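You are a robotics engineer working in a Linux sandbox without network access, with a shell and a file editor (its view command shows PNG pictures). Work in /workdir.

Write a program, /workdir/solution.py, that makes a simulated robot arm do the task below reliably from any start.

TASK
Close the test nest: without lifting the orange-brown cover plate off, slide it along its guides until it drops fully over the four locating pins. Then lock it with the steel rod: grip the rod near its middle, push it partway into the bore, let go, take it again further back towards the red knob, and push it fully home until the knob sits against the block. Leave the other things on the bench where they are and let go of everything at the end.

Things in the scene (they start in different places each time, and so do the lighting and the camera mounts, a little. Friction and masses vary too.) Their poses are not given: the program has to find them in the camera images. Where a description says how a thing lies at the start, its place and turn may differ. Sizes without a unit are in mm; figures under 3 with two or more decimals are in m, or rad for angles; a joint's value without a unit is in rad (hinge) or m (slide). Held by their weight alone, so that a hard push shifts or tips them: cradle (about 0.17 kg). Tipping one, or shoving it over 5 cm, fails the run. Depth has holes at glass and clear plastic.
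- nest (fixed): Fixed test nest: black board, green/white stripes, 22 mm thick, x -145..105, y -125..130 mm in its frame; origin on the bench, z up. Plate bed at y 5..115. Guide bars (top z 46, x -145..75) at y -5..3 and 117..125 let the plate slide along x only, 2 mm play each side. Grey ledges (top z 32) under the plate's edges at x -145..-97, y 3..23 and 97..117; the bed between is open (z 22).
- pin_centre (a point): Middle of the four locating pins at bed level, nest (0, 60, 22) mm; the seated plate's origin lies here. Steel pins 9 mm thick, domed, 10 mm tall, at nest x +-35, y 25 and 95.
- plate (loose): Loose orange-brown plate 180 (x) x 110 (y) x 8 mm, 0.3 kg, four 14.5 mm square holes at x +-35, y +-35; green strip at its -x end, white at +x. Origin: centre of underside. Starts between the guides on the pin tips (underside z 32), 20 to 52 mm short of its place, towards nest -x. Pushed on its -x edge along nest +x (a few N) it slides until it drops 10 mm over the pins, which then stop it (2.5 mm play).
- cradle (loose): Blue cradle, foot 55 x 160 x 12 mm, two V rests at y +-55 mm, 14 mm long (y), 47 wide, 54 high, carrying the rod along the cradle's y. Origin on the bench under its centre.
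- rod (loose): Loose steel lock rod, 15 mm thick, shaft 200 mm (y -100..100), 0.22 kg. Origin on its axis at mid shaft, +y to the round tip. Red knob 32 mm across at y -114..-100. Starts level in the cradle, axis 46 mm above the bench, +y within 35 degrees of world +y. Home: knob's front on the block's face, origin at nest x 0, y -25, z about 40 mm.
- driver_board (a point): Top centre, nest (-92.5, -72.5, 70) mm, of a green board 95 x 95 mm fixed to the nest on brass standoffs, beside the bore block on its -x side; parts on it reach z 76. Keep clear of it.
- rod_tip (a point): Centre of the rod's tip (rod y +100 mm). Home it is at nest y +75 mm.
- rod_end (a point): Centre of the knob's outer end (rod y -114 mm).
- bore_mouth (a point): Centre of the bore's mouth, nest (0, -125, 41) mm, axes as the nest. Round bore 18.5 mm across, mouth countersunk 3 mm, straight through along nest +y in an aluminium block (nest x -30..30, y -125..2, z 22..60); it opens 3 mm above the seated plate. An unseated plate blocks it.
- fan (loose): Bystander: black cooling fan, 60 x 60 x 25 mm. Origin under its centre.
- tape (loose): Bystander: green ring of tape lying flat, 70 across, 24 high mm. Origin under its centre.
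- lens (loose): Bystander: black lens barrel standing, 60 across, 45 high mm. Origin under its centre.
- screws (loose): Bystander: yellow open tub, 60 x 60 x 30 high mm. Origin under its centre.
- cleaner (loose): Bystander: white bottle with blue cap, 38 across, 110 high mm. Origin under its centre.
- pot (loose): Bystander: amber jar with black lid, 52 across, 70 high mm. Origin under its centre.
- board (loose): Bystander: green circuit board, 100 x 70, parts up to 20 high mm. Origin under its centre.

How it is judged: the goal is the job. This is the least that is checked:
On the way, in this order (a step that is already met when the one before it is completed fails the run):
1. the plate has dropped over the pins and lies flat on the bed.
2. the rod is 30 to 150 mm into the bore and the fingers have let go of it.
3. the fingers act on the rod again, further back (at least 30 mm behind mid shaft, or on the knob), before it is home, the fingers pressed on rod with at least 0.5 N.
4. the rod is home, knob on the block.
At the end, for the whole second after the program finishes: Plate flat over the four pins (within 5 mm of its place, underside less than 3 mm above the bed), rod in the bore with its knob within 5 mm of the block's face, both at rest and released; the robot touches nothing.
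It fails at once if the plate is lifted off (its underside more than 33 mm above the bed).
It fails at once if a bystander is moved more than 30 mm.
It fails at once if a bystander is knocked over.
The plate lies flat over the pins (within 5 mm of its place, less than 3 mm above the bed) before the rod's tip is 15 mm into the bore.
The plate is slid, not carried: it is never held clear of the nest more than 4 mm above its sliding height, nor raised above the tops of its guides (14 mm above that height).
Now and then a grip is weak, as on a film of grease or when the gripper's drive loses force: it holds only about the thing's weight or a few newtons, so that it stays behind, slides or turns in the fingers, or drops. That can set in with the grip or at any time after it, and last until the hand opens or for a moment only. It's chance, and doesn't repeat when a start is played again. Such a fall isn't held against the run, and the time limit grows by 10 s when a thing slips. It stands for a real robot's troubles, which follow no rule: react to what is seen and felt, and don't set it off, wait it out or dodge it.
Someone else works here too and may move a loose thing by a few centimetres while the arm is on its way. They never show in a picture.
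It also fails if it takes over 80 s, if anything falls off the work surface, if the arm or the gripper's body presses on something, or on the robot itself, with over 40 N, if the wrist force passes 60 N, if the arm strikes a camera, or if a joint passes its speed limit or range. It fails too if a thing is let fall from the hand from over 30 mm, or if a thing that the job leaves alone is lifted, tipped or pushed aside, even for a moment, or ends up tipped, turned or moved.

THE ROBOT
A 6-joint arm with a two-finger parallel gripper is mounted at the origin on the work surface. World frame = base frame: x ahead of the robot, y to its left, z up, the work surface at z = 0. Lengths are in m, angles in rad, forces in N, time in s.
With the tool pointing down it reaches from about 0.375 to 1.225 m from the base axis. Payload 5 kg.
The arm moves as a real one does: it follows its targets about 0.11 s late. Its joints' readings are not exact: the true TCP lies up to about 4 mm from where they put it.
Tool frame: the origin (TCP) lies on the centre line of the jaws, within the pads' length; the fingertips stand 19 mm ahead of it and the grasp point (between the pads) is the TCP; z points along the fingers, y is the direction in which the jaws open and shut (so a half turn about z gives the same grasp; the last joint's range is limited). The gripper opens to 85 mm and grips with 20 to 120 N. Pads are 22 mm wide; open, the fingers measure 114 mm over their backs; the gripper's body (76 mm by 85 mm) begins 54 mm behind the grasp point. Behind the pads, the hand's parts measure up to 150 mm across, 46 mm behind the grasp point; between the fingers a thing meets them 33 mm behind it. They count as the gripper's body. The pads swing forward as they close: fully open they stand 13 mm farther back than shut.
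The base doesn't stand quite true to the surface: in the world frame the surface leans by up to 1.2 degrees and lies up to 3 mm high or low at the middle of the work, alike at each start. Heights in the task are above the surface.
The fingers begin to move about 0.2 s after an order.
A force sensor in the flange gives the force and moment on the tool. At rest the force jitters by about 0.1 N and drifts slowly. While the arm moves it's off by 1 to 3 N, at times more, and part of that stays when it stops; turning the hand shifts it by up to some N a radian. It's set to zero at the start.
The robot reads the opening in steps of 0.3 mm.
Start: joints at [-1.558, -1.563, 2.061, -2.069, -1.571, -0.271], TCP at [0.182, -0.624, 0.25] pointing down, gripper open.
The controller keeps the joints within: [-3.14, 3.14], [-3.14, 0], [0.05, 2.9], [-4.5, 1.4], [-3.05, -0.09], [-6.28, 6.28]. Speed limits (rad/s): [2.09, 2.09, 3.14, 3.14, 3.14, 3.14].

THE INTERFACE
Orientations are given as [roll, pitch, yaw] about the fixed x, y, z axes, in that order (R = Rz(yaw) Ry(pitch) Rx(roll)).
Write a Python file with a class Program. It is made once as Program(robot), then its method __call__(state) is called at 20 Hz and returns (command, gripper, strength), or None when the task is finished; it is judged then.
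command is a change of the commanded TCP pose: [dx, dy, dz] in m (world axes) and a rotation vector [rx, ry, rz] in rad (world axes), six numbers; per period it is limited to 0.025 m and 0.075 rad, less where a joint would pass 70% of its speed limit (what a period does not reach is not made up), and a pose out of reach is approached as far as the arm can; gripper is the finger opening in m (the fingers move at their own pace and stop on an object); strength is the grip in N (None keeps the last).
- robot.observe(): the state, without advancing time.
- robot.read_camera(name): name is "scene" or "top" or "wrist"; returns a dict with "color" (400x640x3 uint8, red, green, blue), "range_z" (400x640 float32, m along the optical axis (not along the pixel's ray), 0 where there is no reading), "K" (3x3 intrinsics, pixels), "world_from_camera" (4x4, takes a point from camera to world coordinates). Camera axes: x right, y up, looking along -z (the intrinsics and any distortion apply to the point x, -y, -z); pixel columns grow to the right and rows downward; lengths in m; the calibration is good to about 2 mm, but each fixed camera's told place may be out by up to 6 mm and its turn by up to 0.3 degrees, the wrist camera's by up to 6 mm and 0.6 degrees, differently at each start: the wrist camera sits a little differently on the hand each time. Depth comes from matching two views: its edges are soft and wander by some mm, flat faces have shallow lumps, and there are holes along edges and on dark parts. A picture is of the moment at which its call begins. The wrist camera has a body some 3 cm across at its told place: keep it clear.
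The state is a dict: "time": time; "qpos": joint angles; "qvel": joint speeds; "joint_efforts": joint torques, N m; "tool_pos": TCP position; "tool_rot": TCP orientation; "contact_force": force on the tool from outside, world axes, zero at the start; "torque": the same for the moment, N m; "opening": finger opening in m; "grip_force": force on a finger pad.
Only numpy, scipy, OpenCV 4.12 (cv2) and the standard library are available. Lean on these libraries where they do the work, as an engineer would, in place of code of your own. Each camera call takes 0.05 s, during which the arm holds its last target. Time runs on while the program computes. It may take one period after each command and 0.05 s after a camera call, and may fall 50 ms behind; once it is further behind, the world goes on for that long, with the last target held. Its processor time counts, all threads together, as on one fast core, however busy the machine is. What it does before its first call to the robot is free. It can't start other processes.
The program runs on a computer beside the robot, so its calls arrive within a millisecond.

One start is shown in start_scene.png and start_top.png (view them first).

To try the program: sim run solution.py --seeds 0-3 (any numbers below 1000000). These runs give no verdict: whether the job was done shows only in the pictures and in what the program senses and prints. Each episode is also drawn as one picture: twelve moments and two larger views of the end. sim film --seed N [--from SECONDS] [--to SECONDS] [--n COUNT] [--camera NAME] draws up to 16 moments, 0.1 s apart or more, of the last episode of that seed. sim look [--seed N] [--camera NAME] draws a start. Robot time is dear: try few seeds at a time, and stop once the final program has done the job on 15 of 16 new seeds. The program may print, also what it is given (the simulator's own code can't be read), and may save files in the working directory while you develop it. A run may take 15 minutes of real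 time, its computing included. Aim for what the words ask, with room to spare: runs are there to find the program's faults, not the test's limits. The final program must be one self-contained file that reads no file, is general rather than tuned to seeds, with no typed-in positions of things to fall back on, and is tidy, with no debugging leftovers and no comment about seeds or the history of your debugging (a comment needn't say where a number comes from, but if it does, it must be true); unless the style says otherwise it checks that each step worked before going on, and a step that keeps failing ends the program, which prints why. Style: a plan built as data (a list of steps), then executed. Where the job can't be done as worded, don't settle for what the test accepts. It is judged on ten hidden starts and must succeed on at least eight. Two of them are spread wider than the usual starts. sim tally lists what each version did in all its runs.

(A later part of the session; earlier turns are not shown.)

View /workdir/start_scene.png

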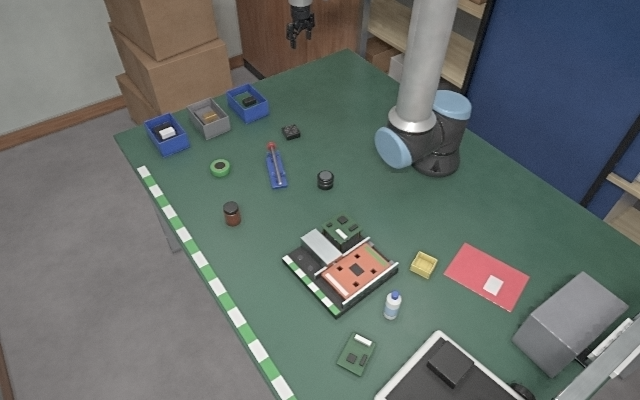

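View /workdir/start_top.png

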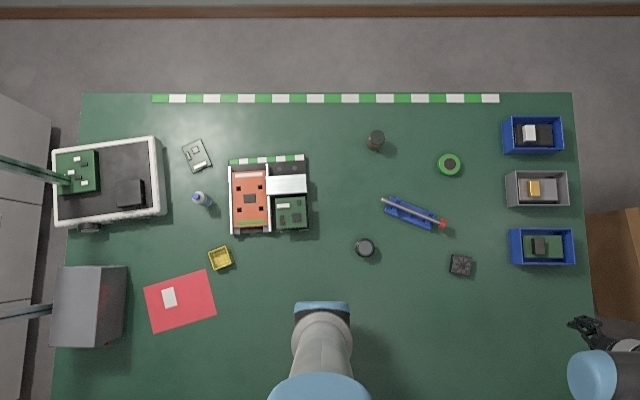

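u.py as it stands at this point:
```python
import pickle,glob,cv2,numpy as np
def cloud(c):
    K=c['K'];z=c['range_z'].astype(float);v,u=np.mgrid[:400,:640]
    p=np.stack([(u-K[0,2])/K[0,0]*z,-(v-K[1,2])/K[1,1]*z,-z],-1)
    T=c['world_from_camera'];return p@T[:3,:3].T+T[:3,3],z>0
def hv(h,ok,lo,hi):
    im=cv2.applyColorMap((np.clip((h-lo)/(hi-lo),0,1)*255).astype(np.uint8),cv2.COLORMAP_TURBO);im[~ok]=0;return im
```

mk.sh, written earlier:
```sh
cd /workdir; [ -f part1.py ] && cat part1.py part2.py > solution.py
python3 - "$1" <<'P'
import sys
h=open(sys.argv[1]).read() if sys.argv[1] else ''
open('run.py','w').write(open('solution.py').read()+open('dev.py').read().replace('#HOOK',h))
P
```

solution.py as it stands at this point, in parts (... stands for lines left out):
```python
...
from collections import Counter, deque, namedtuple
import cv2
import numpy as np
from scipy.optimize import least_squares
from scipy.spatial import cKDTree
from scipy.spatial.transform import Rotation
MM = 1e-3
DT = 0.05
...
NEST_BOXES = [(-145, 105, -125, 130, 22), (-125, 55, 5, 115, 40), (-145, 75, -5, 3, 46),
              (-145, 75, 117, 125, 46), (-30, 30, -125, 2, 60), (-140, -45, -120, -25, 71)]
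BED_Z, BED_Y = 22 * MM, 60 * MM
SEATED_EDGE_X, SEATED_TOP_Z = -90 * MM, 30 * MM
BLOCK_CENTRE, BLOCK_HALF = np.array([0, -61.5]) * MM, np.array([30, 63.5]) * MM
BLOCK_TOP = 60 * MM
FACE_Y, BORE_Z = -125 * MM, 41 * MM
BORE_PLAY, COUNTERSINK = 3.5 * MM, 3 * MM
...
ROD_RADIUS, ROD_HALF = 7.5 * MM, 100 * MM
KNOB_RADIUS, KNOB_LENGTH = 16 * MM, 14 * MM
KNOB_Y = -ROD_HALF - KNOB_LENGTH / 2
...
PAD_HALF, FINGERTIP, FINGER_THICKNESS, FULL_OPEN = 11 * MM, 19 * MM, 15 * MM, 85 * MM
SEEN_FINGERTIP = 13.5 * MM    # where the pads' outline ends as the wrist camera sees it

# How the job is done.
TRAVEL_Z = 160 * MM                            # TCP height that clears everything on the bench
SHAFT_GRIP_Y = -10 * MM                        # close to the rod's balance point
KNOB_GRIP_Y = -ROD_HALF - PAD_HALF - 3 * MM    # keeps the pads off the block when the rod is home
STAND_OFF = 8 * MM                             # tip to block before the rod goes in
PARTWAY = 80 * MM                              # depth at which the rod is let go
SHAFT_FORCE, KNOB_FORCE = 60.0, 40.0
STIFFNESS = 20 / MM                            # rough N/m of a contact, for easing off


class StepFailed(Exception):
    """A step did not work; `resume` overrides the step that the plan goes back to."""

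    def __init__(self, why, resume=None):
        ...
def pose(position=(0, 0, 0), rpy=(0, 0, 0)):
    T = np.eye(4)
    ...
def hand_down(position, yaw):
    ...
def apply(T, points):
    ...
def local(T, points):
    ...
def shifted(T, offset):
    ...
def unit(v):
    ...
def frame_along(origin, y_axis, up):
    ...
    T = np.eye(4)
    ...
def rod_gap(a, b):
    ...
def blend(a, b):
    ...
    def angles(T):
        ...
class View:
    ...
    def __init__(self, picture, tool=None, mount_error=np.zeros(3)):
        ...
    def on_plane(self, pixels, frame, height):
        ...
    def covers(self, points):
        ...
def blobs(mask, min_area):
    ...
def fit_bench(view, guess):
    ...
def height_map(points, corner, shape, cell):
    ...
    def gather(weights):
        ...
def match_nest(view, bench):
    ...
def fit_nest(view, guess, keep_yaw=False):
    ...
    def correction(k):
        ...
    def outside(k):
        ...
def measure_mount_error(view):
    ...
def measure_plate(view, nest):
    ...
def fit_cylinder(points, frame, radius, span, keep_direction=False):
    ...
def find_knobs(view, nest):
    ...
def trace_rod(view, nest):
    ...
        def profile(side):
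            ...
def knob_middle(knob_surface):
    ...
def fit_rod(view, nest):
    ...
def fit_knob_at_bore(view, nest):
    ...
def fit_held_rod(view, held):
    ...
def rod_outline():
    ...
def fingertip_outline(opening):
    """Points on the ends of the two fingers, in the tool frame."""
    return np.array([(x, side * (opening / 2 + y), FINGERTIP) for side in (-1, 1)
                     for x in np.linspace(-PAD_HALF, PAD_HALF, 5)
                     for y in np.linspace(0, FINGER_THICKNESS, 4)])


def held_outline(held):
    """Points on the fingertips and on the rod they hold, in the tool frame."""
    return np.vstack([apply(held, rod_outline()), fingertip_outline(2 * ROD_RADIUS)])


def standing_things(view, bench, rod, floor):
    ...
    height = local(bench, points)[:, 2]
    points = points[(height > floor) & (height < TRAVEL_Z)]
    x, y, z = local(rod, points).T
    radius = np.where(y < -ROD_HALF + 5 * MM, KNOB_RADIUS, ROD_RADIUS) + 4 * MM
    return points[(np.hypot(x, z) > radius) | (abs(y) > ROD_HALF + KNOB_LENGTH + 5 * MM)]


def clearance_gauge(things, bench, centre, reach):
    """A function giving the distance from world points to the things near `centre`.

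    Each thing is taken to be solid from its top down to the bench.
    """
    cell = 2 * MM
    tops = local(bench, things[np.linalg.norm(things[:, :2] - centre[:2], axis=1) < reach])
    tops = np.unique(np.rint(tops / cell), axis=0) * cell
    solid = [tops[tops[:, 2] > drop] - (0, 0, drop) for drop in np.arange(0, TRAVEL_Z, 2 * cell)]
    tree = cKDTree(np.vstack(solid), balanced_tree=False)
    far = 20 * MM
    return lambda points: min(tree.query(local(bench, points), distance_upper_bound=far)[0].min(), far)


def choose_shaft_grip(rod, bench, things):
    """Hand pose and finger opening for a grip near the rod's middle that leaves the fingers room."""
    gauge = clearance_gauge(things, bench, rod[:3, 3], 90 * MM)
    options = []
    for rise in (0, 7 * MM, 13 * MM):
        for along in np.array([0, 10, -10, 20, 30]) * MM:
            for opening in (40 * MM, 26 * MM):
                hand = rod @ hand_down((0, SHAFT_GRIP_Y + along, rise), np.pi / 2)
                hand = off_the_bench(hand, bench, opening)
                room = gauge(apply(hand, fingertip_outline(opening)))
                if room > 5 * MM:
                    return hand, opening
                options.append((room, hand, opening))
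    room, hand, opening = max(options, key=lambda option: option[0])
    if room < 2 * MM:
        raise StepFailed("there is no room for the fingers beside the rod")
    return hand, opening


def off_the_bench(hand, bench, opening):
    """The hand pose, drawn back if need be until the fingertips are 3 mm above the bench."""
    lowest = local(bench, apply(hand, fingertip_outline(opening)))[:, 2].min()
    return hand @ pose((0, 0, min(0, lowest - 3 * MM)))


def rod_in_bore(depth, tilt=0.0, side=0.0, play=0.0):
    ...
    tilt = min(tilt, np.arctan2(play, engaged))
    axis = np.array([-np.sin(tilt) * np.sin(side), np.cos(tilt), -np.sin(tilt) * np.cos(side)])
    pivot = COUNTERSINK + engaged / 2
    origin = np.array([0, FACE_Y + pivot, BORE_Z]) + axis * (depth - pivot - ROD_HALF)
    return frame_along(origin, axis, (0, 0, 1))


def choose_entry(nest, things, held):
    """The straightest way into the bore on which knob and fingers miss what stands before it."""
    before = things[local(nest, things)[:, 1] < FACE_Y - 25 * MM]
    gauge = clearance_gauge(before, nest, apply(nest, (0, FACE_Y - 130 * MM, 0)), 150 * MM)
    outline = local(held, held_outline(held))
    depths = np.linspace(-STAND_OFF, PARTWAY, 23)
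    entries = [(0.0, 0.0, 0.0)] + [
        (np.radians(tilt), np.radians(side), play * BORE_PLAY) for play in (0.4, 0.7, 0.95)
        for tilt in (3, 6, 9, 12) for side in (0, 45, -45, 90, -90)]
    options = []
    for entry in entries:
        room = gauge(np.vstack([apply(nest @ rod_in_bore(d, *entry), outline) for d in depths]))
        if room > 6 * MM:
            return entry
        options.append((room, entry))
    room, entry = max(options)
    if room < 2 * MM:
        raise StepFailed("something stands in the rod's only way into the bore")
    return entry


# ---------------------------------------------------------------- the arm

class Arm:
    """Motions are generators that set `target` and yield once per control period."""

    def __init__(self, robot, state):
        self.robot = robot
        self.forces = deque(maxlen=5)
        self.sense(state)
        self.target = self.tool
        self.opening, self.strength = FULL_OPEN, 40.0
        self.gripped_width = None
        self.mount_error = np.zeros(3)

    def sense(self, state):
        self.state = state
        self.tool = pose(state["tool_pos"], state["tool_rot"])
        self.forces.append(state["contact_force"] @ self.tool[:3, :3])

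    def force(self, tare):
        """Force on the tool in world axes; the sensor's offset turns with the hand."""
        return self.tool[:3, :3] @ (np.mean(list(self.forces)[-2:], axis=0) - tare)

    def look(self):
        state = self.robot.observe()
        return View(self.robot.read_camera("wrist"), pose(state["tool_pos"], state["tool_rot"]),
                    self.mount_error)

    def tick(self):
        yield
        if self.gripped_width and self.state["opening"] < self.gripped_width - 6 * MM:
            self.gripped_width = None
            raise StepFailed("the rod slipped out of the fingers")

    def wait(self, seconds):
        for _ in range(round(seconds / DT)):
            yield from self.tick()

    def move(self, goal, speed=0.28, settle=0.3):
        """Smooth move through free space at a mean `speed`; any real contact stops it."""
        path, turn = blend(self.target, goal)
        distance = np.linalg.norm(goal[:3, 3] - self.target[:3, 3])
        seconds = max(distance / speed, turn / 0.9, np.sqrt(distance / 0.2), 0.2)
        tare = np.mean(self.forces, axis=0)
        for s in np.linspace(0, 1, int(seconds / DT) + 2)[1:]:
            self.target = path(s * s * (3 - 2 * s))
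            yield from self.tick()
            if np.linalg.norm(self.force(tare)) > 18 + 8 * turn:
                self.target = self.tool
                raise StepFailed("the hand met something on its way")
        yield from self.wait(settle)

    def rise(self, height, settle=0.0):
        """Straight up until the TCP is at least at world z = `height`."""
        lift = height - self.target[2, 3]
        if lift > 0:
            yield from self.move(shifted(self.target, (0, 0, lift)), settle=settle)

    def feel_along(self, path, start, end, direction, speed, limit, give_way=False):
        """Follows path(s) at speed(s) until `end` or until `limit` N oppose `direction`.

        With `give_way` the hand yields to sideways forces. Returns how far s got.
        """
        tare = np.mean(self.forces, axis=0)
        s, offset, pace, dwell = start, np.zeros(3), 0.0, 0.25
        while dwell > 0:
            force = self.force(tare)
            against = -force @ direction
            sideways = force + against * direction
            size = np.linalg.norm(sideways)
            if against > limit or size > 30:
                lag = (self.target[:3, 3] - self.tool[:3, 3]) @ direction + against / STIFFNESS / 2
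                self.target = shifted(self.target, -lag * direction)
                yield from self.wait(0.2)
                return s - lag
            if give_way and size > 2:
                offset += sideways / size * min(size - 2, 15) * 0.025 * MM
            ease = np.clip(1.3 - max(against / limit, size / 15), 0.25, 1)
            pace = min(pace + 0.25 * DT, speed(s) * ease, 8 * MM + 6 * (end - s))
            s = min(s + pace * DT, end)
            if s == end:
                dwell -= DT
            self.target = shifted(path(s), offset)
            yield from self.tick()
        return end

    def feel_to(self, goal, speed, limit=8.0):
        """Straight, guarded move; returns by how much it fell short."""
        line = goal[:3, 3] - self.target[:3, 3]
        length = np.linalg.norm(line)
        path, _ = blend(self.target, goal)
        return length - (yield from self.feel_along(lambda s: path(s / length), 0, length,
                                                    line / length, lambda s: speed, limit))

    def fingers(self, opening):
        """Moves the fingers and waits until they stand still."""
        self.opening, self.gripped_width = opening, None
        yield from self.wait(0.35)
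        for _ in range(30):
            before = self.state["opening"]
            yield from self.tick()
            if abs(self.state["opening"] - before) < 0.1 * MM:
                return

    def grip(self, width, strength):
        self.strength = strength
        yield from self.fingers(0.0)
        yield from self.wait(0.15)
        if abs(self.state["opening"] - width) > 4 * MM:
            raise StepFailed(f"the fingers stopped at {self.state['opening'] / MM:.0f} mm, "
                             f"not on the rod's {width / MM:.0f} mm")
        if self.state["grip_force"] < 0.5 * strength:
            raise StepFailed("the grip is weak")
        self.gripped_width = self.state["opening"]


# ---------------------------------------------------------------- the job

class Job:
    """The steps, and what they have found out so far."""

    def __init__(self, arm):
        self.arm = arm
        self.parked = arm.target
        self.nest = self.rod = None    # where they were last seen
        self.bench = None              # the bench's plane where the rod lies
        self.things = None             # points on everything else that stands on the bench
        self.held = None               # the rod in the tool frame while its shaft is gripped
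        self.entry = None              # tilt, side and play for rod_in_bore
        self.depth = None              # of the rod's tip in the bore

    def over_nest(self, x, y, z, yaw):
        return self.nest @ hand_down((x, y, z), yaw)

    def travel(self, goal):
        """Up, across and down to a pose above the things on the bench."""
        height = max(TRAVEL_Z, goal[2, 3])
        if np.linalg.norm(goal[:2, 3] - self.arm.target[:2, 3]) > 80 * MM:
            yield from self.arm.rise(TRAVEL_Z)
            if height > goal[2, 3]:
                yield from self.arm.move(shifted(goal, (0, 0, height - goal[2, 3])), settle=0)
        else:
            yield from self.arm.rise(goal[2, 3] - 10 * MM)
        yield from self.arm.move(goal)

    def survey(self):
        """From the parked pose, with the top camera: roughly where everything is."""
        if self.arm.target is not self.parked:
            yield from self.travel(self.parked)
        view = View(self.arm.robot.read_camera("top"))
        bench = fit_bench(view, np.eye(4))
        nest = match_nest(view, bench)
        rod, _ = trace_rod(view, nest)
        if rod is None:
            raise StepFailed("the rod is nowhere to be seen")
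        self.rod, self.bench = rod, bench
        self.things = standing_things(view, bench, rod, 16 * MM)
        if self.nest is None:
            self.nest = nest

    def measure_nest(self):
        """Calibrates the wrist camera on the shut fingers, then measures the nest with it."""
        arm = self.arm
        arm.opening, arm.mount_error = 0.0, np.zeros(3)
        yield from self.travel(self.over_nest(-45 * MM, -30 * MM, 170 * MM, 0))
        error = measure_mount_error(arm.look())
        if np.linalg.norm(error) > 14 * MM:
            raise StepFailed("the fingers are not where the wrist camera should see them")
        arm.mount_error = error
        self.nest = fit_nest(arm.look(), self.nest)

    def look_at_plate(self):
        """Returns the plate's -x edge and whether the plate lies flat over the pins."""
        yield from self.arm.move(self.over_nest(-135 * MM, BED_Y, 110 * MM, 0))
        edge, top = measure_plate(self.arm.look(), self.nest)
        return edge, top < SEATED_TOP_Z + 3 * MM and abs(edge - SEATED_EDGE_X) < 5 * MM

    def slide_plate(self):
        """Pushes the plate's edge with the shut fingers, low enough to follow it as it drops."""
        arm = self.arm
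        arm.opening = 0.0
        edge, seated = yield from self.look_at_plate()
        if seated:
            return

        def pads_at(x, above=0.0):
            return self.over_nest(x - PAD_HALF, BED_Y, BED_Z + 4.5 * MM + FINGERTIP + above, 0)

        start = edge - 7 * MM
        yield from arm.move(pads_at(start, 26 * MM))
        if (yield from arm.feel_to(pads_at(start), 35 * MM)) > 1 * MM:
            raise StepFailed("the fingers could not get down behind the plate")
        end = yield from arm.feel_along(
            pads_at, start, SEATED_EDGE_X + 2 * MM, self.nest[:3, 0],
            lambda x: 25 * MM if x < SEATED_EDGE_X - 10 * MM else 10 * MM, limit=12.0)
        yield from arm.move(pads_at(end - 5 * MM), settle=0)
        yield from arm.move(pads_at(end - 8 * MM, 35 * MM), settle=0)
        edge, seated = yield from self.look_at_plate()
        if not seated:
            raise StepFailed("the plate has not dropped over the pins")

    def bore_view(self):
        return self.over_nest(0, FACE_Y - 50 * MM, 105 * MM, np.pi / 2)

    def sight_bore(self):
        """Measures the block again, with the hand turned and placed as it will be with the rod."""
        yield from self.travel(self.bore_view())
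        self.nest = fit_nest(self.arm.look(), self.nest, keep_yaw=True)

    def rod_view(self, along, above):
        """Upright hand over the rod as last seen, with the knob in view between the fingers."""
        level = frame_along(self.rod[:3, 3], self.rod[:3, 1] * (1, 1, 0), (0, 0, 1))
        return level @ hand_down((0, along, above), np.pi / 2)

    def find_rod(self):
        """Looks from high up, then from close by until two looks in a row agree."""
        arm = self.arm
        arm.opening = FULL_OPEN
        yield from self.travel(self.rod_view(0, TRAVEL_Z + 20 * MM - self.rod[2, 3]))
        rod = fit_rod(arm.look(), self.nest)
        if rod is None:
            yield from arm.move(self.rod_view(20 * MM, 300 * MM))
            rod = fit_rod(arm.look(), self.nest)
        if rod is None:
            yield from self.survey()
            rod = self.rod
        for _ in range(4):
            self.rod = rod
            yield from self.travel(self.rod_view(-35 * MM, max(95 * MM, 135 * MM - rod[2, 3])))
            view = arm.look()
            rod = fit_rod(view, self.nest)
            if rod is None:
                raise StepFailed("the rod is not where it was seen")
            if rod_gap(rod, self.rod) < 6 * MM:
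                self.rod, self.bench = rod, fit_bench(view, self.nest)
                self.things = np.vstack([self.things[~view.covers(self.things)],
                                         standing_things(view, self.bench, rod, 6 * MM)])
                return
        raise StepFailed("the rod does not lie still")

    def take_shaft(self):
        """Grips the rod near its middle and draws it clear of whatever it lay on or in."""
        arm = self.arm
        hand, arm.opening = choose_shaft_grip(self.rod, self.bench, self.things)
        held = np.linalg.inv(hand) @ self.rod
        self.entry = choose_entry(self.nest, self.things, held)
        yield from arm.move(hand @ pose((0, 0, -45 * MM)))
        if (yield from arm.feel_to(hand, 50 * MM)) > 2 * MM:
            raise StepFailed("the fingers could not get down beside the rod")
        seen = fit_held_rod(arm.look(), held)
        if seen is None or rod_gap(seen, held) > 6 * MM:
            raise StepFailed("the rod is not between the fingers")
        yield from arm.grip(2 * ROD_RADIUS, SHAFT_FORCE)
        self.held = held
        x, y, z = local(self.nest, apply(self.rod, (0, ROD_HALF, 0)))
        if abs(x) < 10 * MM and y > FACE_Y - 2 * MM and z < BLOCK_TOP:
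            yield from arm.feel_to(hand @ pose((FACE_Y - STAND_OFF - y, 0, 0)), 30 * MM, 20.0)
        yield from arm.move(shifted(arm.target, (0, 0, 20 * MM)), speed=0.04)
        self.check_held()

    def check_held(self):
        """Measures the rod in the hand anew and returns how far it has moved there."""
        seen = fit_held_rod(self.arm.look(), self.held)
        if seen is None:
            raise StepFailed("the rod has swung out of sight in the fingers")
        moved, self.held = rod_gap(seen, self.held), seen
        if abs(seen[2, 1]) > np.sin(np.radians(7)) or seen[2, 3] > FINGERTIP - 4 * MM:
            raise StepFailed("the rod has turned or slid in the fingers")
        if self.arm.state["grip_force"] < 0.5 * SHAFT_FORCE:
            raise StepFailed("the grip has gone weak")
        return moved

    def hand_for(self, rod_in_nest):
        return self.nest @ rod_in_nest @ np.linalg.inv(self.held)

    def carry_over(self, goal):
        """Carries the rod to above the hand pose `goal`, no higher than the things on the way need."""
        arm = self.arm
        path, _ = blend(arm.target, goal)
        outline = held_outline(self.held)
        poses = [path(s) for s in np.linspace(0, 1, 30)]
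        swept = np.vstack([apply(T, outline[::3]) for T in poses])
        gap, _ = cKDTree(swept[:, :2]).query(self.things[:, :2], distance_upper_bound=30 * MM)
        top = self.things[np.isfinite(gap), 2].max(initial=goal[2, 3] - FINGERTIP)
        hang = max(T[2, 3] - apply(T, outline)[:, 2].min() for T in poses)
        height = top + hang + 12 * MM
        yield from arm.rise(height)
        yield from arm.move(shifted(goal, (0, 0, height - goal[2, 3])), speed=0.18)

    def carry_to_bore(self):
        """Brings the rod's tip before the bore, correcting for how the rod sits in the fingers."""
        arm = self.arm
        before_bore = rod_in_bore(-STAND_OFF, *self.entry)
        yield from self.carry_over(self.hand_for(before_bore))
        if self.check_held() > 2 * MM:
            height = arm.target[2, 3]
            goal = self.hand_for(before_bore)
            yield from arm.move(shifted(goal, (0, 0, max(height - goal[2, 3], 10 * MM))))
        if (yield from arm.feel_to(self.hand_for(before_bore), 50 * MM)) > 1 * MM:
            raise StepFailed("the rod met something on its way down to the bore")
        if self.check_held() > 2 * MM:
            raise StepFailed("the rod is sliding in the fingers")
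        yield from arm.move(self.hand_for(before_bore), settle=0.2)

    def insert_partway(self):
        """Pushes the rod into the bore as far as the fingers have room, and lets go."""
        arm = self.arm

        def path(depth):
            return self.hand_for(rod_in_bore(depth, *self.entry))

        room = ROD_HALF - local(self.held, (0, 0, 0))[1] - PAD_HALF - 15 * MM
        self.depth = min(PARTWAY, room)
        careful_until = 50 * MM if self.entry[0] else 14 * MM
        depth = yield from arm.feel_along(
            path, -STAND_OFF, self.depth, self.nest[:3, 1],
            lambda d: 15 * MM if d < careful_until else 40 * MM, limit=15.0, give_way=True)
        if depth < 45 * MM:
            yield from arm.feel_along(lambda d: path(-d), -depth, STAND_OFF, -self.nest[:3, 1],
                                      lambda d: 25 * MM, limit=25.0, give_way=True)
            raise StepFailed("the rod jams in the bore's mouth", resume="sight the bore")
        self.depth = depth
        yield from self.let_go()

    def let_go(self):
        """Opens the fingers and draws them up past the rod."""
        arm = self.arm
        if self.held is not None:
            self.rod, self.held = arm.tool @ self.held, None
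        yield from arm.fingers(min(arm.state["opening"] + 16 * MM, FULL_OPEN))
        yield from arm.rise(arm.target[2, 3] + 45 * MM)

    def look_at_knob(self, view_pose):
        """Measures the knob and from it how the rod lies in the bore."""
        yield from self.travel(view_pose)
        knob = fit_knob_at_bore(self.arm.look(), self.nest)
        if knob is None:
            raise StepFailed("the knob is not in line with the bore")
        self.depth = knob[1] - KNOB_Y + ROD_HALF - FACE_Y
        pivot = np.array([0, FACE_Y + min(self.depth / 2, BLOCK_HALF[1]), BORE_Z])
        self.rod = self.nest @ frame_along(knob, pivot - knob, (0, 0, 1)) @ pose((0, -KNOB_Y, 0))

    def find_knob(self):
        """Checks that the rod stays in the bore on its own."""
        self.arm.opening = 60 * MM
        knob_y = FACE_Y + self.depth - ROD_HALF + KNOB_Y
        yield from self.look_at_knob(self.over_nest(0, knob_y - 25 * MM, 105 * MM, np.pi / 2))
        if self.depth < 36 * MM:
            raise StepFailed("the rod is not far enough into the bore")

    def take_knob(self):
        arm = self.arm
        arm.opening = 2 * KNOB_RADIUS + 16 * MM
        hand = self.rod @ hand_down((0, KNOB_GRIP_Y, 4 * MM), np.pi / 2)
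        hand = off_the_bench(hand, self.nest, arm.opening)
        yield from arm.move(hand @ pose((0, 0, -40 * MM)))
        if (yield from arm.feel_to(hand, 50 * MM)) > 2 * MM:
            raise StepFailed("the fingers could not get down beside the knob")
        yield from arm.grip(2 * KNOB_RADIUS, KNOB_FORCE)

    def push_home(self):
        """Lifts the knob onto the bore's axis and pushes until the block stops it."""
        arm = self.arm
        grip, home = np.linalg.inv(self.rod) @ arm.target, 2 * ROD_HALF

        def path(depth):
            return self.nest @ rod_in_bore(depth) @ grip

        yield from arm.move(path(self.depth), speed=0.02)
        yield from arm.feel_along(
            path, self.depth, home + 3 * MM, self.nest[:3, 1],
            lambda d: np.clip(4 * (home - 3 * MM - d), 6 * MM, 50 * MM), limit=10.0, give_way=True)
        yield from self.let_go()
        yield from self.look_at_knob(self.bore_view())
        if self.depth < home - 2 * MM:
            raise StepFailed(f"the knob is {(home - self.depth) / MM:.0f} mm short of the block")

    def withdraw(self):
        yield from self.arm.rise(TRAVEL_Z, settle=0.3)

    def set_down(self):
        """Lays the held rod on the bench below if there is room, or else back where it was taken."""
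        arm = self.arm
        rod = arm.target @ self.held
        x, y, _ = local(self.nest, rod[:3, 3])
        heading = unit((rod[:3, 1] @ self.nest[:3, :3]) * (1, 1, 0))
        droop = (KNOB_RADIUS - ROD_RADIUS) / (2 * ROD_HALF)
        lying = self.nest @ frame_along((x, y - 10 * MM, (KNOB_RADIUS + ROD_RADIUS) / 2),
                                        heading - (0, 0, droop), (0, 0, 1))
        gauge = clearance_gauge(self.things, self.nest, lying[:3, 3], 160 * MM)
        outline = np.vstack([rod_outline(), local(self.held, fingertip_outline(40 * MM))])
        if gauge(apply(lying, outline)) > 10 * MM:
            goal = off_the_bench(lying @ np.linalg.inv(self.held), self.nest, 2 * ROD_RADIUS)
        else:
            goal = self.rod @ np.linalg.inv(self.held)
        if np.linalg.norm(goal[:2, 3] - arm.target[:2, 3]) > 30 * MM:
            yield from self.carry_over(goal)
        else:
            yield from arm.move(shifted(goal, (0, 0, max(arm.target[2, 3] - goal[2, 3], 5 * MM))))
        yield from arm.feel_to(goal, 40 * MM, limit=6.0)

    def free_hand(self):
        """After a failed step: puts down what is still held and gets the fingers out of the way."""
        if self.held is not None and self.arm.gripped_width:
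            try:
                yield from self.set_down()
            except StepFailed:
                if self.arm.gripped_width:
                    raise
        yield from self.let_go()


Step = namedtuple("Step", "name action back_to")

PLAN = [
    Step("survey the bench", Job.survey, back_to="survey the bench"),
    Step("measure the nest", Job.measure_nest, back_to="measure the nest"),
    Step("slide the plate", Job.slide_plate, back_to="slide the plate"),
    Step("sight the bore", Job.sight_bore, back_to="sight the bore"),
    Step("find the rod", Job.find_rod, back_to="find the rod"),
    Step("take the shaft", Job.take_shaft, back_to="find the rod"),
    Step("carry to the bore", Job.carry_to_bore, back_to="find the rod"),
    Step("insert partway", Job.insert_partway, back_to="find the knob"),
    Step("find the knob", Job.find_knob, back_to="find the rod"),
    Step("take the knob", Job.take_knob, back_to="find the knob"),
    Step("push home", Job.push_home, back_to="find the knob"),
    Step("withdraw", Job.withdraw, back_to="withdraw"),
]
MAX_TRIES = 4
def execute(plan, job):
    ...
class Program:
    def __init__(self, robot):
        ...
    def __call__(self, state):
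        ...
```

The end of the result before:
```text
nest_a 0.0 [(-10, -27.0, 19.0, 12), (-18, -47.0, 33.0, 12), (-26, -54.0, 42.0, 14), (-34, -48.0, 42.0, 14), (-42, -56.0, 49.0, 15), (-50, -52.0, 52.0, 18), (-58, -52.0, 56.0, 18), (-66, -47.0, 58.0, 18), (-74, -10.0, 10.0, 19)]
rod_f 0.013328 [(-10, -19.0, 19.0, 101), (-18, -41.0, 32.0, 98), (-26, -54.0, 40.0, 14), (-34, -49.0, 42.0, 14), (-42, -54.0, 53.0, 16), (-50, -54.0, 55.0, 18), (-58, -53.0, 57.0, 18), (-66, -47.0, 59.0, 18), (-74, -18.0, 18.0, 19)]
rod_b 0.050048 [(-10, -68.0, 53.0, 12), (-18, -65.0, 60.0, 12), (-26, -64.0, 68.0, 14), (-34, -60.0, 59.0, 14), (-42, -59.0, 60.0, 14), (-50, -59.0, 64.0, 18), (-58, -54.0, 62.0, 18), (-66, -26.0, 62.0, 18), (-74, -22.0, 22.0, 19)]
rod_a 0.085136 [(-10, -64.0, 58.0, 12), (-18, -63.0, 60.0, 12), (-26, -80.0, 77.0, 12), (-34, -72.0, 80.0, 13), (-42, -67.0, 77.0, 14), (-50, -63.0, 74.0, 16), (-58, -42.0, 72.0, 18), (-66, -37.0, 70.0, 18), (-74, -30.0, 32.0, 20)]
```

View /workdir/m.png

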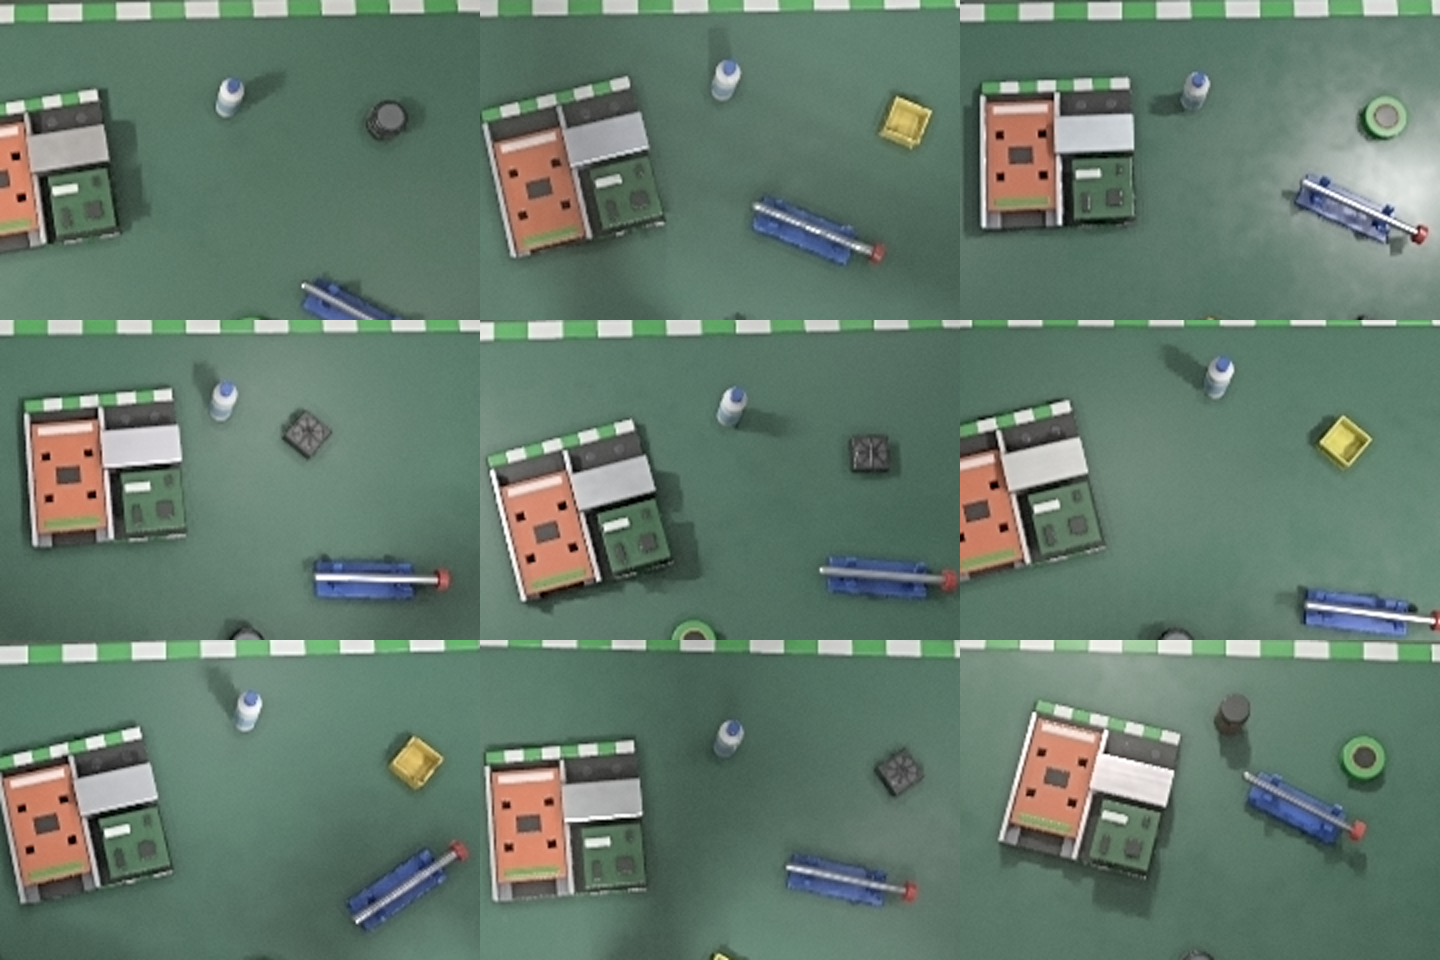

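```bash
cd /workdir; cat > a6.py <<'E'
from u import *
import solution as S
D=pickle.load(open(sorted(glob.glob('d/p1*'))[-1],'rb'))
im=np.full((700,1800,3),255,'u1')
for i,n in enumerate(('rod_f','rod_b','rod_a')):
    c=D[n];v=S.View(c,S.pose(c['st']['tool_pos'],c['st']['tool_rot']),np.array([-.0025,-.0029,0]))
    box=np.ones((3,3));step=cv2.dilate(v.depth,box)-cv2.erode(np.where(v.valid,v.depth,9),box)
    q=S.local(v.tool,v.points[v.valid&(step<.004)])*1000;q=q[(q[:,2]<25)&(q[:,0]<25)]
    for g in range(-100,101,10):
        cv2.line(im,(i*600+300+g*3,0),(i*600+300+g*3,700),(0,0,255) if g%50==0 else (210,210,210));cv2.line(im,(i*600,400+g*3),(i*600+600,400+g*3),(0,0,255) if g%50==0 else (210,210,210))
    im[(400+q[:,2]*3).astype(int),(i*600+300+q[:,1]*3).astype(int)]=0
cv2.imwrite('m.png',im[100:520])
E
python3 a6.py
```

View /workdir/m.png

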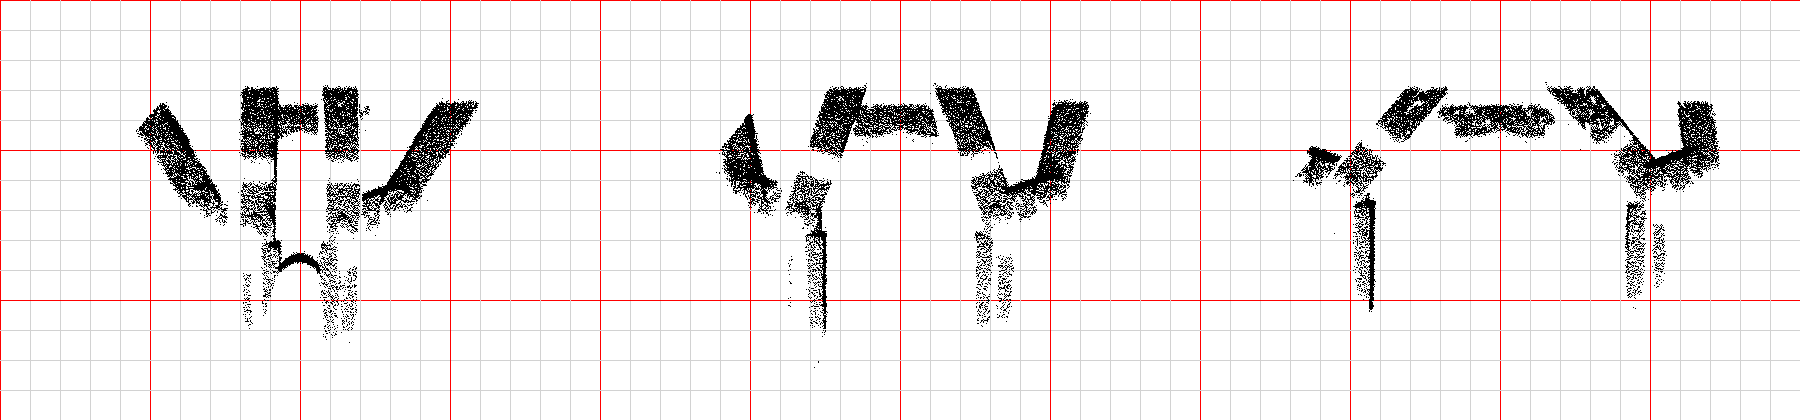

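```bash
cd /workdir; python3 - <<'E'
s=open('solution.py').read()
def rep(a,b,n=1):
    global s
    assert s.count(a)==n,(a,s.count(a));s=s.replace(a,b)
def between(a,b,new):
    global s
    i=s.index(a);j=s.index(b,i);s=s[:i]+new+s[j:]
between('def held_outline','def clearance_gauge','''def hand_outline(opening):
    """Points on the fingertips, the fingers' backs and their linkage, in the tool frame."""
    back = opening / 2 + FINGER_THICKNESS
    corners = np.array([(PAD_HALF, back, FINGERTIP), (PAD_HALF, back, -24 * MM),
                        (15 * MM, back + 18 * MM, -31 * MM), (19 * MM, 66 * MM, -72 * MM)])
    edge = np.vstack([np.linspace(a, b, 7) for a, b in zip(corners, corners[1:])])
    return np.vstack([fingertip_outline(opening)]
                     + [edge * (x, side, 1) for x in (-1, 0, 1) for side in (-1, 1)])


def held_outline(held):
    """Points on the fingertips and on the rod they hold, in the tool frame."""
    return np.vstack([apply(held, rod_outline()), fingertip_outline(2 * ROD_RADIUS)])


def standing_things(view, bench, floor):
    """World points more than `floor` above the bench, without the smear along edges."""
    box = np.ones((3, 3))
    step = cv2.dilate(view.depth, box) - cv2.erode(np.where(view.valid, view.depth, 9), box)
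    points = view.points[view.scene & (step < 0.018 * view.depth)]
    height = local(bench, points)[:, 2]
    return points[(height > floor) & (height < TRAVEL_Z - FINGERTIP)]


def without_rod(points, rod, margin):
    x, y, z = local(rod, points).T
    radius = np.where(y < -ROD_HALF + margin, KNOB_RADIUS, ROD_RADIUS) + margin
    return points[(np.hypot(x, z) > radius) | (abs(y) > ROD_HALF + KNOB_LENGTH + margin)]


''')
between('def choose_shaft_grip','def off_the_bench','''def roomiest(options, room_for, what):
    """The first option that leaves ample room, or else the one that leaves most."""
    rooms = []
    for option in options:
        rooms.append(room_for(option))
        if rooms[-1] > 7 * MM:
            return option
    if max(rooms) < 2 * MM:
        raise StepFailed(f"there is no room for {what}")
    return options[np.argmax(rooms)]


def choose_shaft_grip(rod, bench, things):
    """Hand pose and finger opening for a grip near the rod's middle that leaves the hand room."""
    gauge = clearance_gauge(things, bench, rod[:3, 3], 110 * MM)
    options = [(off_the_bench(rod @ hand_down((0, SHAFT_GRIP_Y + along, rise), np.pi / 2),
                              bench, opening), opening)
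               for rise in (0, 7 * MM) for along in np.array([0, 10, -10, 20, 30]) * MM
               for opening in (40 * MM, 26 * MM)]
    return roomiest(options, lambda option: gauge(apply(option[0], hand_outline(option[1]))),
                    "the fingers beside the rod")


''')
between('def choose_entry','# ------','''def leaning(lean, hand_y):
    """Roll about the rod's axis for a hand at nest y `hand_y`; it lessens by the driver board."""
    most = np.radians(np.interp(hand_y - FACE_Y, (-60 * MM, -33 * MM), (30, 10)))
    return pose(rpy=(0, np.clip(lean, -most, most), 0))


def hand_at_bore(depth, held, entry=STRAIGHT, lean=0.0):
    """Hand pose in the nest frame that puts the rod, `held` in the tool frame, `depth` in."""
    rod, grip = rod_in_bore(depth, *entry), np.linalg.inv(held)
    return rod @ leaning(lean, (rod @ grip)[1, 3]) @ grip


def lane_gauge(nest, things):
    """Clearance gauge, taking nest points, for the things that stand before the block's face."""
    p = local(nest, things)
    before = things[p[:, 1] < FACE_Y - 15 * MM]
    gauge = clearance_gauge(before, nest, apply(nest, (0, FACE_Y - 120 * MM, 0)), 170 * MM)
    return lambda poses, outline: gauge(apply(nest, np.vstack([apply(T, outline) for T in poses])))


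def choose_entry(gauge, held):
    """The straightest way into the bore on which the knob misses what stands before it."""
    depths, outline = np.linspace(-STAND_OFF, PARTWAY, 23), rod_outline()
    entries = [STRAIGHT] + [
        (np.radians(tilt), np.radians(side), play * BORE_PLAY) for play in (0.4, 0.7, 0.95)
        for tilt in (3, 6, 9, 12) for side in (0, 45, -45, 90, -90)]
    return roomiest(entries, lambda e: gauge([rod_in_bore(d, *e) for d in depths], outline),
                    "the rod on its way into the bore")


def choose_lean(gauge, held, entry, first_depth, last_depth, opening):
    """The least lean with which the hand passes the things beside the rod's way."""
    depths, outline = np.linspace(first_depth, last_depth, 20), hand_outline(opening)
    return roomiest(np.radians([0, -10, 10, -18, 18, -24, 24, -30, 30]),
                    lambda lean: gauge([hand_at_bore(d, held, entry, lean) for d in depths], outline),
                    "the hand before the bore")


''')
rep('def choose_entry(gauge, held):','def choose_entry(gauge):')
rep('Clearance gauge, taking nest points, for the things that stand before the block\'s face.','A function giving the room an outline has, over poses in the nest frame, before the block.')
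rep('''SHAFT_FORCE, KNOB_FORCE''','''HOME = 2 * ROD_HALF                            # depth at which the knob meets the block
STRAIGHT = (0.0, 0.0, 0.0)                     # tilt, side and play of an untilted entry
FINGER_ROOM = 14 * MM                          # by how much the fingers open to let go
SHAFT_FORCE, KNOB_FORCE''')
rep('''        self.entry = None              # tilt, side and play for rod_in_bore
''','''        self.entry = STRAIGHT          # tilt, side and play for rod_in_bore
        self.lean = 0.0                # of the hand about the rod, to pass a tall neighbour
''')
rep('standing_things(view, bench, rod, 16 * MM)','without_rod(standing_things(view, bench, 16 * MM), rod, 10 * MM)')
between('    def look_at_plate','    def rod_view','''    def look_at_plate(self):
        """Returns the nest frame levelled on the bench here, the plate's -x edge, and if it is seated."""
        yield from self.arm.move(self.over_nest(-135 * MM, BED_Y, 110 * MM, 0))
        view = self.arm.look()
        frame = fit_bench(view, self.nest)
        edge, top = measure_plate(view, frame)
        return frame, edge, top < SEATED_TOP_Z + 2.5 * MM and abs(edge - SEATED_EDGE_X) < 5 * MM

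    def slide_plate(self):
        """Pushes the plate's edge with the shut fingers, low enough to follow it as it drops."""
        arm = self.arm
        arm.opening = 0.0
        frame, edge, seated = yield from self.look_at_plate()
        if seated:
            return

        def pads_at(x, above=0.0):
            return frame @ hand_down((x - PAD_HALF, BED_Y, BED_Z + 5 * MM + FINGERTIP + above), 0)

        start = edge - 7 * MM
        yield from arm.move(pads_at(start, 22 * MM))
        if (yield from arm.feel_to(pads_at(start), 30 * MM)) > 0:
            raise StepFailed("the fingers could not get down behind the plate")
        end = yield from arm.feel_along(
            pads_at, start, SEATED_EDGE_X + 1.5 * MM, frame[:3, 0],
            lambda x: 30 * MM if x < SEATED_EDGE_X - 10 * MM else 10 * MM, limit=12.0)
        yield from arm.move(pads_at(end - 5 * MM), settle=0)
        yield from arm.move(pads_at(end - 8 * MM, 30 * MM), settle=0)
        _, _, seated = yield from self.look_at_plate()
        if not seated:
            raise StepFailed("the plate has not dropped over the pins")

    def lane_view(self, y):
        """Low, upright hand over the bore's line, with the fingertips above all its neighbours."""
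        p = local(self.nest, self.things)
        tallest = p[np.hypot(p[:, 0], p[:, 1] - y) < 110 * MM, 2].max(initial=0)
        return self.over_nest(0, y, max(105 * MM, tallest + FINGERTIP + 12 * MM), np.pi / 2)

    def sight_bore(self):
        """Measures the block again, with the hand turned and placed as it will be with the rod."""
        yield from self.travel(self.lane_view(FACE_Y - 50 * MM))
        self.nest = fit_nest(self.arm.look(), self.nest, keep_yaw=True)

    def note_things(self, view):
        """Replaces what was known of the things in the view; returns the bench's plane there."""
        bench = fit_bench(view, self.nest)
        self.things = np.vstack([self.things[~view.covers(self.things)],
                                 standing_things(view, bench, 6 * MM)])
        return bench

    def survey_lane(self):
        """Looks at what stands along the rod's way into the bore."""
        yield from self.arm.rise(TRAVEL_Z)
        self.arm.opening = FULL_OPEN
        yield from self.arm.move(self.over_nest(0, FACE_Y - 140 * MM, 220 * MM, np.pi / 2))
        self.note_things(self.arm.look())

''')
rep('''                self.rod, self.bench = rod, fit_bench(view, self.nest)
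                self.things = np.vstack([self.things[~view.covers(self.things)],
                                         standing_things(view, self.bench, rod, 6 * MM)])
''','''                self.rod, self.bench = rod, self.note_things(view)
                self.things = without_rod(self.things, rod, 5 * MM)
''')
rep('''        self.entry = choose_entry(self.nest, self.things, held)
''','''        gauge = lane_gauge(self.nest, self.things)
        self.entry = choose_entry(gauge)
        self.lean = choose_lean(gauge, held, self.entry, -STAND_OFF, PARTWAY,
                                2 * ROD_RADIUS + FINGER_ROOM)
''')
rep('''    def hand_for(self, rod_in_nest):
        return self.nest @ rod_in_nest @ np.linalg.inv(self.held)
''','''    def hand_for(self, depth):
        return self.nest @ hand_at_bore(depth, self.held, self.entry, self.lean)
''')
rep('''        before_bore = rod_in_bore(-STAND_OFF, *self.entry)
''','')
rep('self.hand_for(before_bore)','self.hand_for(-STAND_OFF)',4)
rep('''        arm = self.arm

        def path(depth):
            return self.hand_for(rod_in_bore(depth, *self.entry))

''','''        arm, path = self.arm, self.hand_for
''')
rep('''        yield from arm.fingers(min(arm.state["opening"] + 16 * MM, FULL_OPEN))
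        yield from arm.rise(arm.target[2, 3] + 45 * MM)
''','''        yield from arm.fingers(min(max(arm.state["opening"], 2 * ROD_RADIUS) + FINGER_ROOM, FULL_OPEN))
        yield from arm.move(arm.target @ pose((0, 0, -42 * MM)), settle=0)
''')
rep('''    def look_at_knob(self, view_pose):
        """Measures the knob and from it how the rod lies in the bore."""
        yield from self.travel(view_pose)
''','''    def look_at_knob(self, from_y):
        """Measures the knob and from it how the rod lies in the bore."""
        yield from self.travel(self.lane_view(from_y))
''')
rep('''        self.arm.opening = 60 * MM
''','''        self.arm.opening = 2 * KNOB_RADIUS + FINGER_ROOM
''')
rep('self.look_at_knob(self.over_nest(0, knob_y - 25 * MM, 105 * MM, np.pi / 2))','self.look_at_knob(knob_y - 30 * MM)')
between('    def take_knob','    def withdraw','''    def take_knob(self):
        """Grips the rear part of the knob."""
        arm = self.arm
        grip = hand_down((0, KNOB_GRIP_Y, 4 * MM), np.pi / 2)
        self.lean = choose_lean(lane_gauge(self.nest, self.things), np.linalg.inv(grip), STRAIGHT,
                                self.depth, HOME, arm.opening)
        lean = leaning(self.lean, local(self.nest, apply(self.rod, grip[:3, 3]))[1])
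        hand = off_the_bench(self.rod @ lean @ grip, self.nest, arm.opening)
        self.rod = self.rod @ lean
        hover = hand @ pose((0, 0, -40 * MM))
        if self.lean:
            yield from arm.move(shifted(hover, (0, 0, arm.target[2, 3] - hover[2, 3])), settle=0)
        yield from arm.move(hover)
        if (yield from arm.feel_to(hand, 50 * MM)) > 0:
            raise StepFailed("the fingers could not get down beside the knob")
        yield from arm.grip(2 * KNOB_RADIUS, KNOB_FORCE)

    def push_home(self):
        """Lifts the knob onto the bore's axis and pushes until the block stops it."""
        arm = self.arm
        held = np.linalg.inv(arm.target) @ self.rod

        def path(depth):
            return self.nest @ hand_at_bore(depth, held, lean=self.lean)

        yield from arm.move(path(self.depth), speed=0.02)
        start, self.depth = self.depth, HOME
        yield from arm.feel_along(
            path, start, HOME + 3 * MM, self.nest[:3, 1],
            lambda d: np.clip(4 * (HOME - 2 * MM - d), 6 * MM, 50 * MM), limit=10.0, give_way=True)
        yield from self.let_go()
        yield from self.look_at_knob(FACE_Y - 50 * MM)
        if self.depth < HOME - 2 * MM:
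            raise StepFailed(f"the knob is {(HOME - self.depth) / MM:.0f} mm short of the block")

''')
rep('''        start, self.depth = self.depth, HOME
        yield from arm.feel_along(
            path, start,''','''        yield from arm.feel_along(
            path, self.depth,''')
rep('''    Step("find the rod",''','''    Step("survey the lane", Job.survey_lane, back_to="survey the lane"),
    Step("find the rod",''')
rep('''50 * MM)) > 2 * MM:
            raise StepFailed("the fingers could not get down beside the rod")''','''50 * MM)) > 0:
            raise StepFailed("the fingers could not get down beside the rod")''')
rep('''50 * MM)) > 1 * MM:''','''50 * MM)) > 0:''')
# short hops keep their height until they are over the goal
rep('''            yield from self.arm.rise(goal[2, 3] - 10 * MM)
''','''            yield from self.arm.rise(goal[2, 3] - 5 * MM)
''')
rep('''        outline = held_outline(self.held)
        poses''','''        outline = held_outline(self.held)
        body = hand_outline(2 * ROD_RADIUS)
        poses''')
between('        body = hand_outline(2 * ROD_RADIUS)','        yield from arm.rise(height)','''        outline = np.vstack([outline[::3], hand_outline(2 * ROD_RADIUS)])
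        swept = np.vstack([apply(T, outline) - (0, 0, T[2, 3]) for T in map(path, np.linspace(0, 1, 30))])
        height = goal[2, 3] + 10 * MM
        for hang in np.unique(np.floor(swept[:, 2] / (10 * MM))) * 10 * MM:
            layer = swept[(swept[:, 2] >= hang) & (swept[:, 2] <= hang + 10 * MM)]
            gap, _ = cKDTree(layer[:, :2]).query(self.things[:, :2], distance_upper_bound=25 * MM)
            height = max(height, self.things[np.isfinite(gap), 2].max(initial=0) - hang + 10 * MM)
''')
open('solution.py','w').write(s)
s=open('dev.py').read()
s=s.replace("def _wrap","""_spy('choose_lean',np.degrees)
_rm=roomiest
def roomiest(o,f,w):
    r=_rm(o,f,w);print('     room %.1f (first %.1f)'%(f(r)*1000,f(o[0])*1000),w);return r
def _wrap""")
open('dev.py','w').write(s)
E
grep -n "def carry_over" -A22 solution.py
```

```text
837:    def carry_over(self, goal):
838-        """Carries the rod to above the hand pose `goal`, no higher than the things on the way need."""
839-        arm = self.arm
840-        path, _ = blend(arm.target, goal)
841-        outline = held_outline(self.held)
842-        outline = np.vstack([outline[::3], hand_outline(2 * ROD_RADIUS)])
843-        swept = np.vstack([apply(T, outline) - (0, 0, T[2, 3]) for T in map(path, np.linspace(0, 1, 30))])
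844-        height = goal[2, 3] + 10 * MM
845-        for hang in np.unique(np.floor(swept[:, 2] / (10 * MM))) * 10 * MM:
846-            layer = swept[(swept[:, 2] >= hang) & (swept[:, 2] <= hang + 10 * MM)]
847-            gap, _ = cKDTree(layer[:, :2]).query(self.things[:, :2], distance_upper_bound=25 * MM)
848-            height = max(height, self.things[np.isfinite(gap), 2].max(initial=0) - hang + 10 * MM)
849-        yield from arm.rise(height)
850-        yield from arm.move(shifted(goal, (0, 0, height - goal[2, 3])), speed=0.18)
851-
852-    def carry_to_bore(self):
853-        """Brings the rod's tip before the bore, correcting for how the rod sits in the fingers."""
854-        arm = self.arm
855-        yield from self.carry_over(self.hand_for(-STAND_OFF))
856-        if self.check_held() > 2 * MM:
857-            height = arm.target[2, 3]
858-            goal = self.hand_for(-STAND_OFF)
859-            yield from arm.move(shifted(goal, (0, 0, max(height - goal[2, 3], 10 * MM))))
```

```bash
cd /workdir; python3 - <<'E'
s=open('solution.py').read()
i=s.index('        outline = held_outline(self.held)\n        outline = np');j=s.index('        yield from arm.rise(height)',i)
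s=s[:i]+'''        outline = np.vstack([apply(self.held, rod_outline()), hand_outline(2 * ROD_RADIUS)])
        poses = [path(s) for s in np.linspace(0, 1, 30)]
        swept = np.vstack([apply(T, outline) - (0, 0, T[2, 3]) for T in poses])
        gap, _ = cKDTree(swept[:, :2]).query(self.things[:, :2], distance_upper_bound=25 * MM)
        tallest = self.things[np.isfinite(gap), 2].max(initial=0)
        height = max(tallest - swept[:, 2].min(), goal[2, 3]) + 12 * MM
'''+s[j:]
i=s.index('def held_outline');j=s.index('def standing_things');s=s[:i]+s[j:]
open('solution.py','w').write(s)
E
bash mk.sh h_touch.py; sim run run.py --seeds 147;  sim run run.py --seeds 11
```

```text
seed 147: ran (48.48 s, 0.43 s of it while the program computed)
  peaks (forces smoothed over 0.04 s; joint_speed as a share of its limit): {'wrist_N': 12.1, 'joint_speed': 0.51}
  printed:
    0.0 survey the bench
    0.0 measure the nest
         measure_mount_error [-0.1  2.1  5.5]
         fit_nest [684.9 115.5  -1.1   0.8   0.5   1.8]
    3.8 touch
         feel 3.7/12.0 against 9.3 side 5.2 off [ 0. -0.  0.]
         TOUCH fingertip z at block top 60.25446027189089
    7.0 slide the plate
         measure_plate [-115.5   40.2]
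         feel 22.0/22.0 against 0.9 side 1.4 off [0. 0. 0.]
         feel -88.5/-88.5 against 1.9 side 1.0 off [0. 0. 0.]
         measure_plate [-88.5  30.1]
    13.8 sight the bore
         fit_nest [685.1 114.9  -0.5   0.6   0.3   1.8]
    16.8 survey the lane
    18.1 find the rod
         fit_rod [ 566.1 -367.5   41.5    0.5    0.6  -25.5]
         fit_rod [ 566.2 -368.3   41.5    0.5    0.6  -25.5]
    20.6 take the shaft
         room 12.8 (first 12.8) the fingers beside the rod
         room 20.0 (first 20.0) the rod on its way into the bore
         choose_entry (array([0., 0.]), 0.0)
         room 12.4 (first 0.5) the hand before the bore
         choose_lean -18.0
         feel 45.0/45.0 against 1.1 side 1.2 off [0. 0. 0.]
         fit_held_rod [  10.     0.9    0.4 -180.     0.    90. ]
         fit_held_rod [  10.    -0.1    0.6 -179.9    0.    89.9]
    24.3 carry to the bore
         fit_held_rod [  10.     0.1    0.5 -179.9    0.    89.6]
         feel 107.6/107.6 against 1.0 side 1.6 off [0. 0. 0.]
         fit_held_rod [  10.     0.     0.6 -179.8    0.    89.7]
    30.1 insert partway
         feel 80.0/80.0 against 1.1 side 1.8 off [0. 0. 0.]
    34.6 find the knob
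         fit_knob_at_bore [  -0.4 -252.6   31.9]
    36.7 take the knob
         room 7.2 (first 0.1) the hand before the bore
         choose_lean -18.0
         feel 40.0/40.0 against 1.5 side 1.0 off [0. 0. 0.]
    39.9 push home
         feel 199.4/203.0 against 12.2 side 2.6 off [-0.  0.  0.]
         fit_knob_at_bore [  -0.  -132.9   38.8]
    46.5 withdraw
    Done: the plate is over its pins and the rod is home.
    /workdir/d/run_1799218175308.pkl
seed 147 drawn, picture: /workdir/pics/film_6_147.png
1 run
seed 11: ran (47.23 s, 0.42 s of it while the program computed)
  peaks (forces smoothed over 0.04 s; joint_speed as a share of its limit): {'wrist_N': 13.06, 'joint_speed': 0.55}
  printed:
    0.0 survey the bench
    0.0 measure the nest
         measure_mount_error [-4.7  2.8  3.8]
         fit_nest [594.6 102.   -0.5   0.1   0.6 -13.4]
    3.5 touch
         feel 4.8/12.0 against 12.1 side 6.9 off [0. 0. 0.]
         TOUCH fingertip z at block top 59.15529635572102
    7.2 slide the plate
         measure_plate [-135.7   40.2]
         feel 22.0/22.0 against 0.8 side 1.5 off [0. 0. 0.]
         feel -88.5/-88.5 against 2.3 side 1.4 off [0. 0. 0.]
         measure_plate [-89.7  30.1]
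    14.7 sight the bore
         fit_nest [597.  102.5   0.5   0.5  -0.  -13.4]
    17.9 survey the lane
    19.5 find the rod
         fit_rod [ 570.  -274.2   43.3    0.8   -0.2    0.8]
         fit_rod [ 570.  -274.1   43.4    0.8   -0.2    0.8]
    21.6 take the shaft
         room 12.7 (first 12.7) the fingers beside the rod
         room 10.1 (first 10.1) the rod on its way into the bore
         choose_entry (array([0., 0.]), 0.0)
         room 20.0 (first 20.0) the hand before the bore
         choose_lean 0.0
         feel 45.0/45.0 against 1.2 side 1.7 off [0. 0. 0.]
         fit_held_rod [  10.    -0.4    0.3 -180.    -0.    89.9]
         fit_held_rod [ 10.    0.    0.3 179.8  -0.   89.7]
    25.4 carry to the bore
         fit_held_rod [  10.    -0.2    0.5 -179.9   -0.    89.9]
         feel 53.9/53.9 against 1.6 side 1.7 off [0. 0. 0.]
         fit_held_rod [ 10.   -0.2   0.5 180.    0.   90. ]
    29.2 insert partway
         feel 80.0/80.0 against 1.1 side 1.3 off [0. 0. 0.]
    33.7 find the knob
         fit_knob_at_bore [   0.5 -253.3   31.9]
    36.0 take the knob
         room 20.0 (first 20.0) the hand before the bore
         choose_lean 0.0
         feel 40.0/40.0 against 1.1 side 1.4 off [0. 0. 0.]
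    38.6 push home
         feel 199.9/203.0 against 13.9 side 2.4 off [ 0. -0.  0.]
         fit_knob_at_bore [  -0.4 -132.5   38.9]
    45.0 withdraw
    Done: the plate is over its pins and the rod is home.
    /workdir/d/run_1799218208136.pkl
seed 11 drawn, picture: /workdir/pics/film_7_11.png
1 run
```

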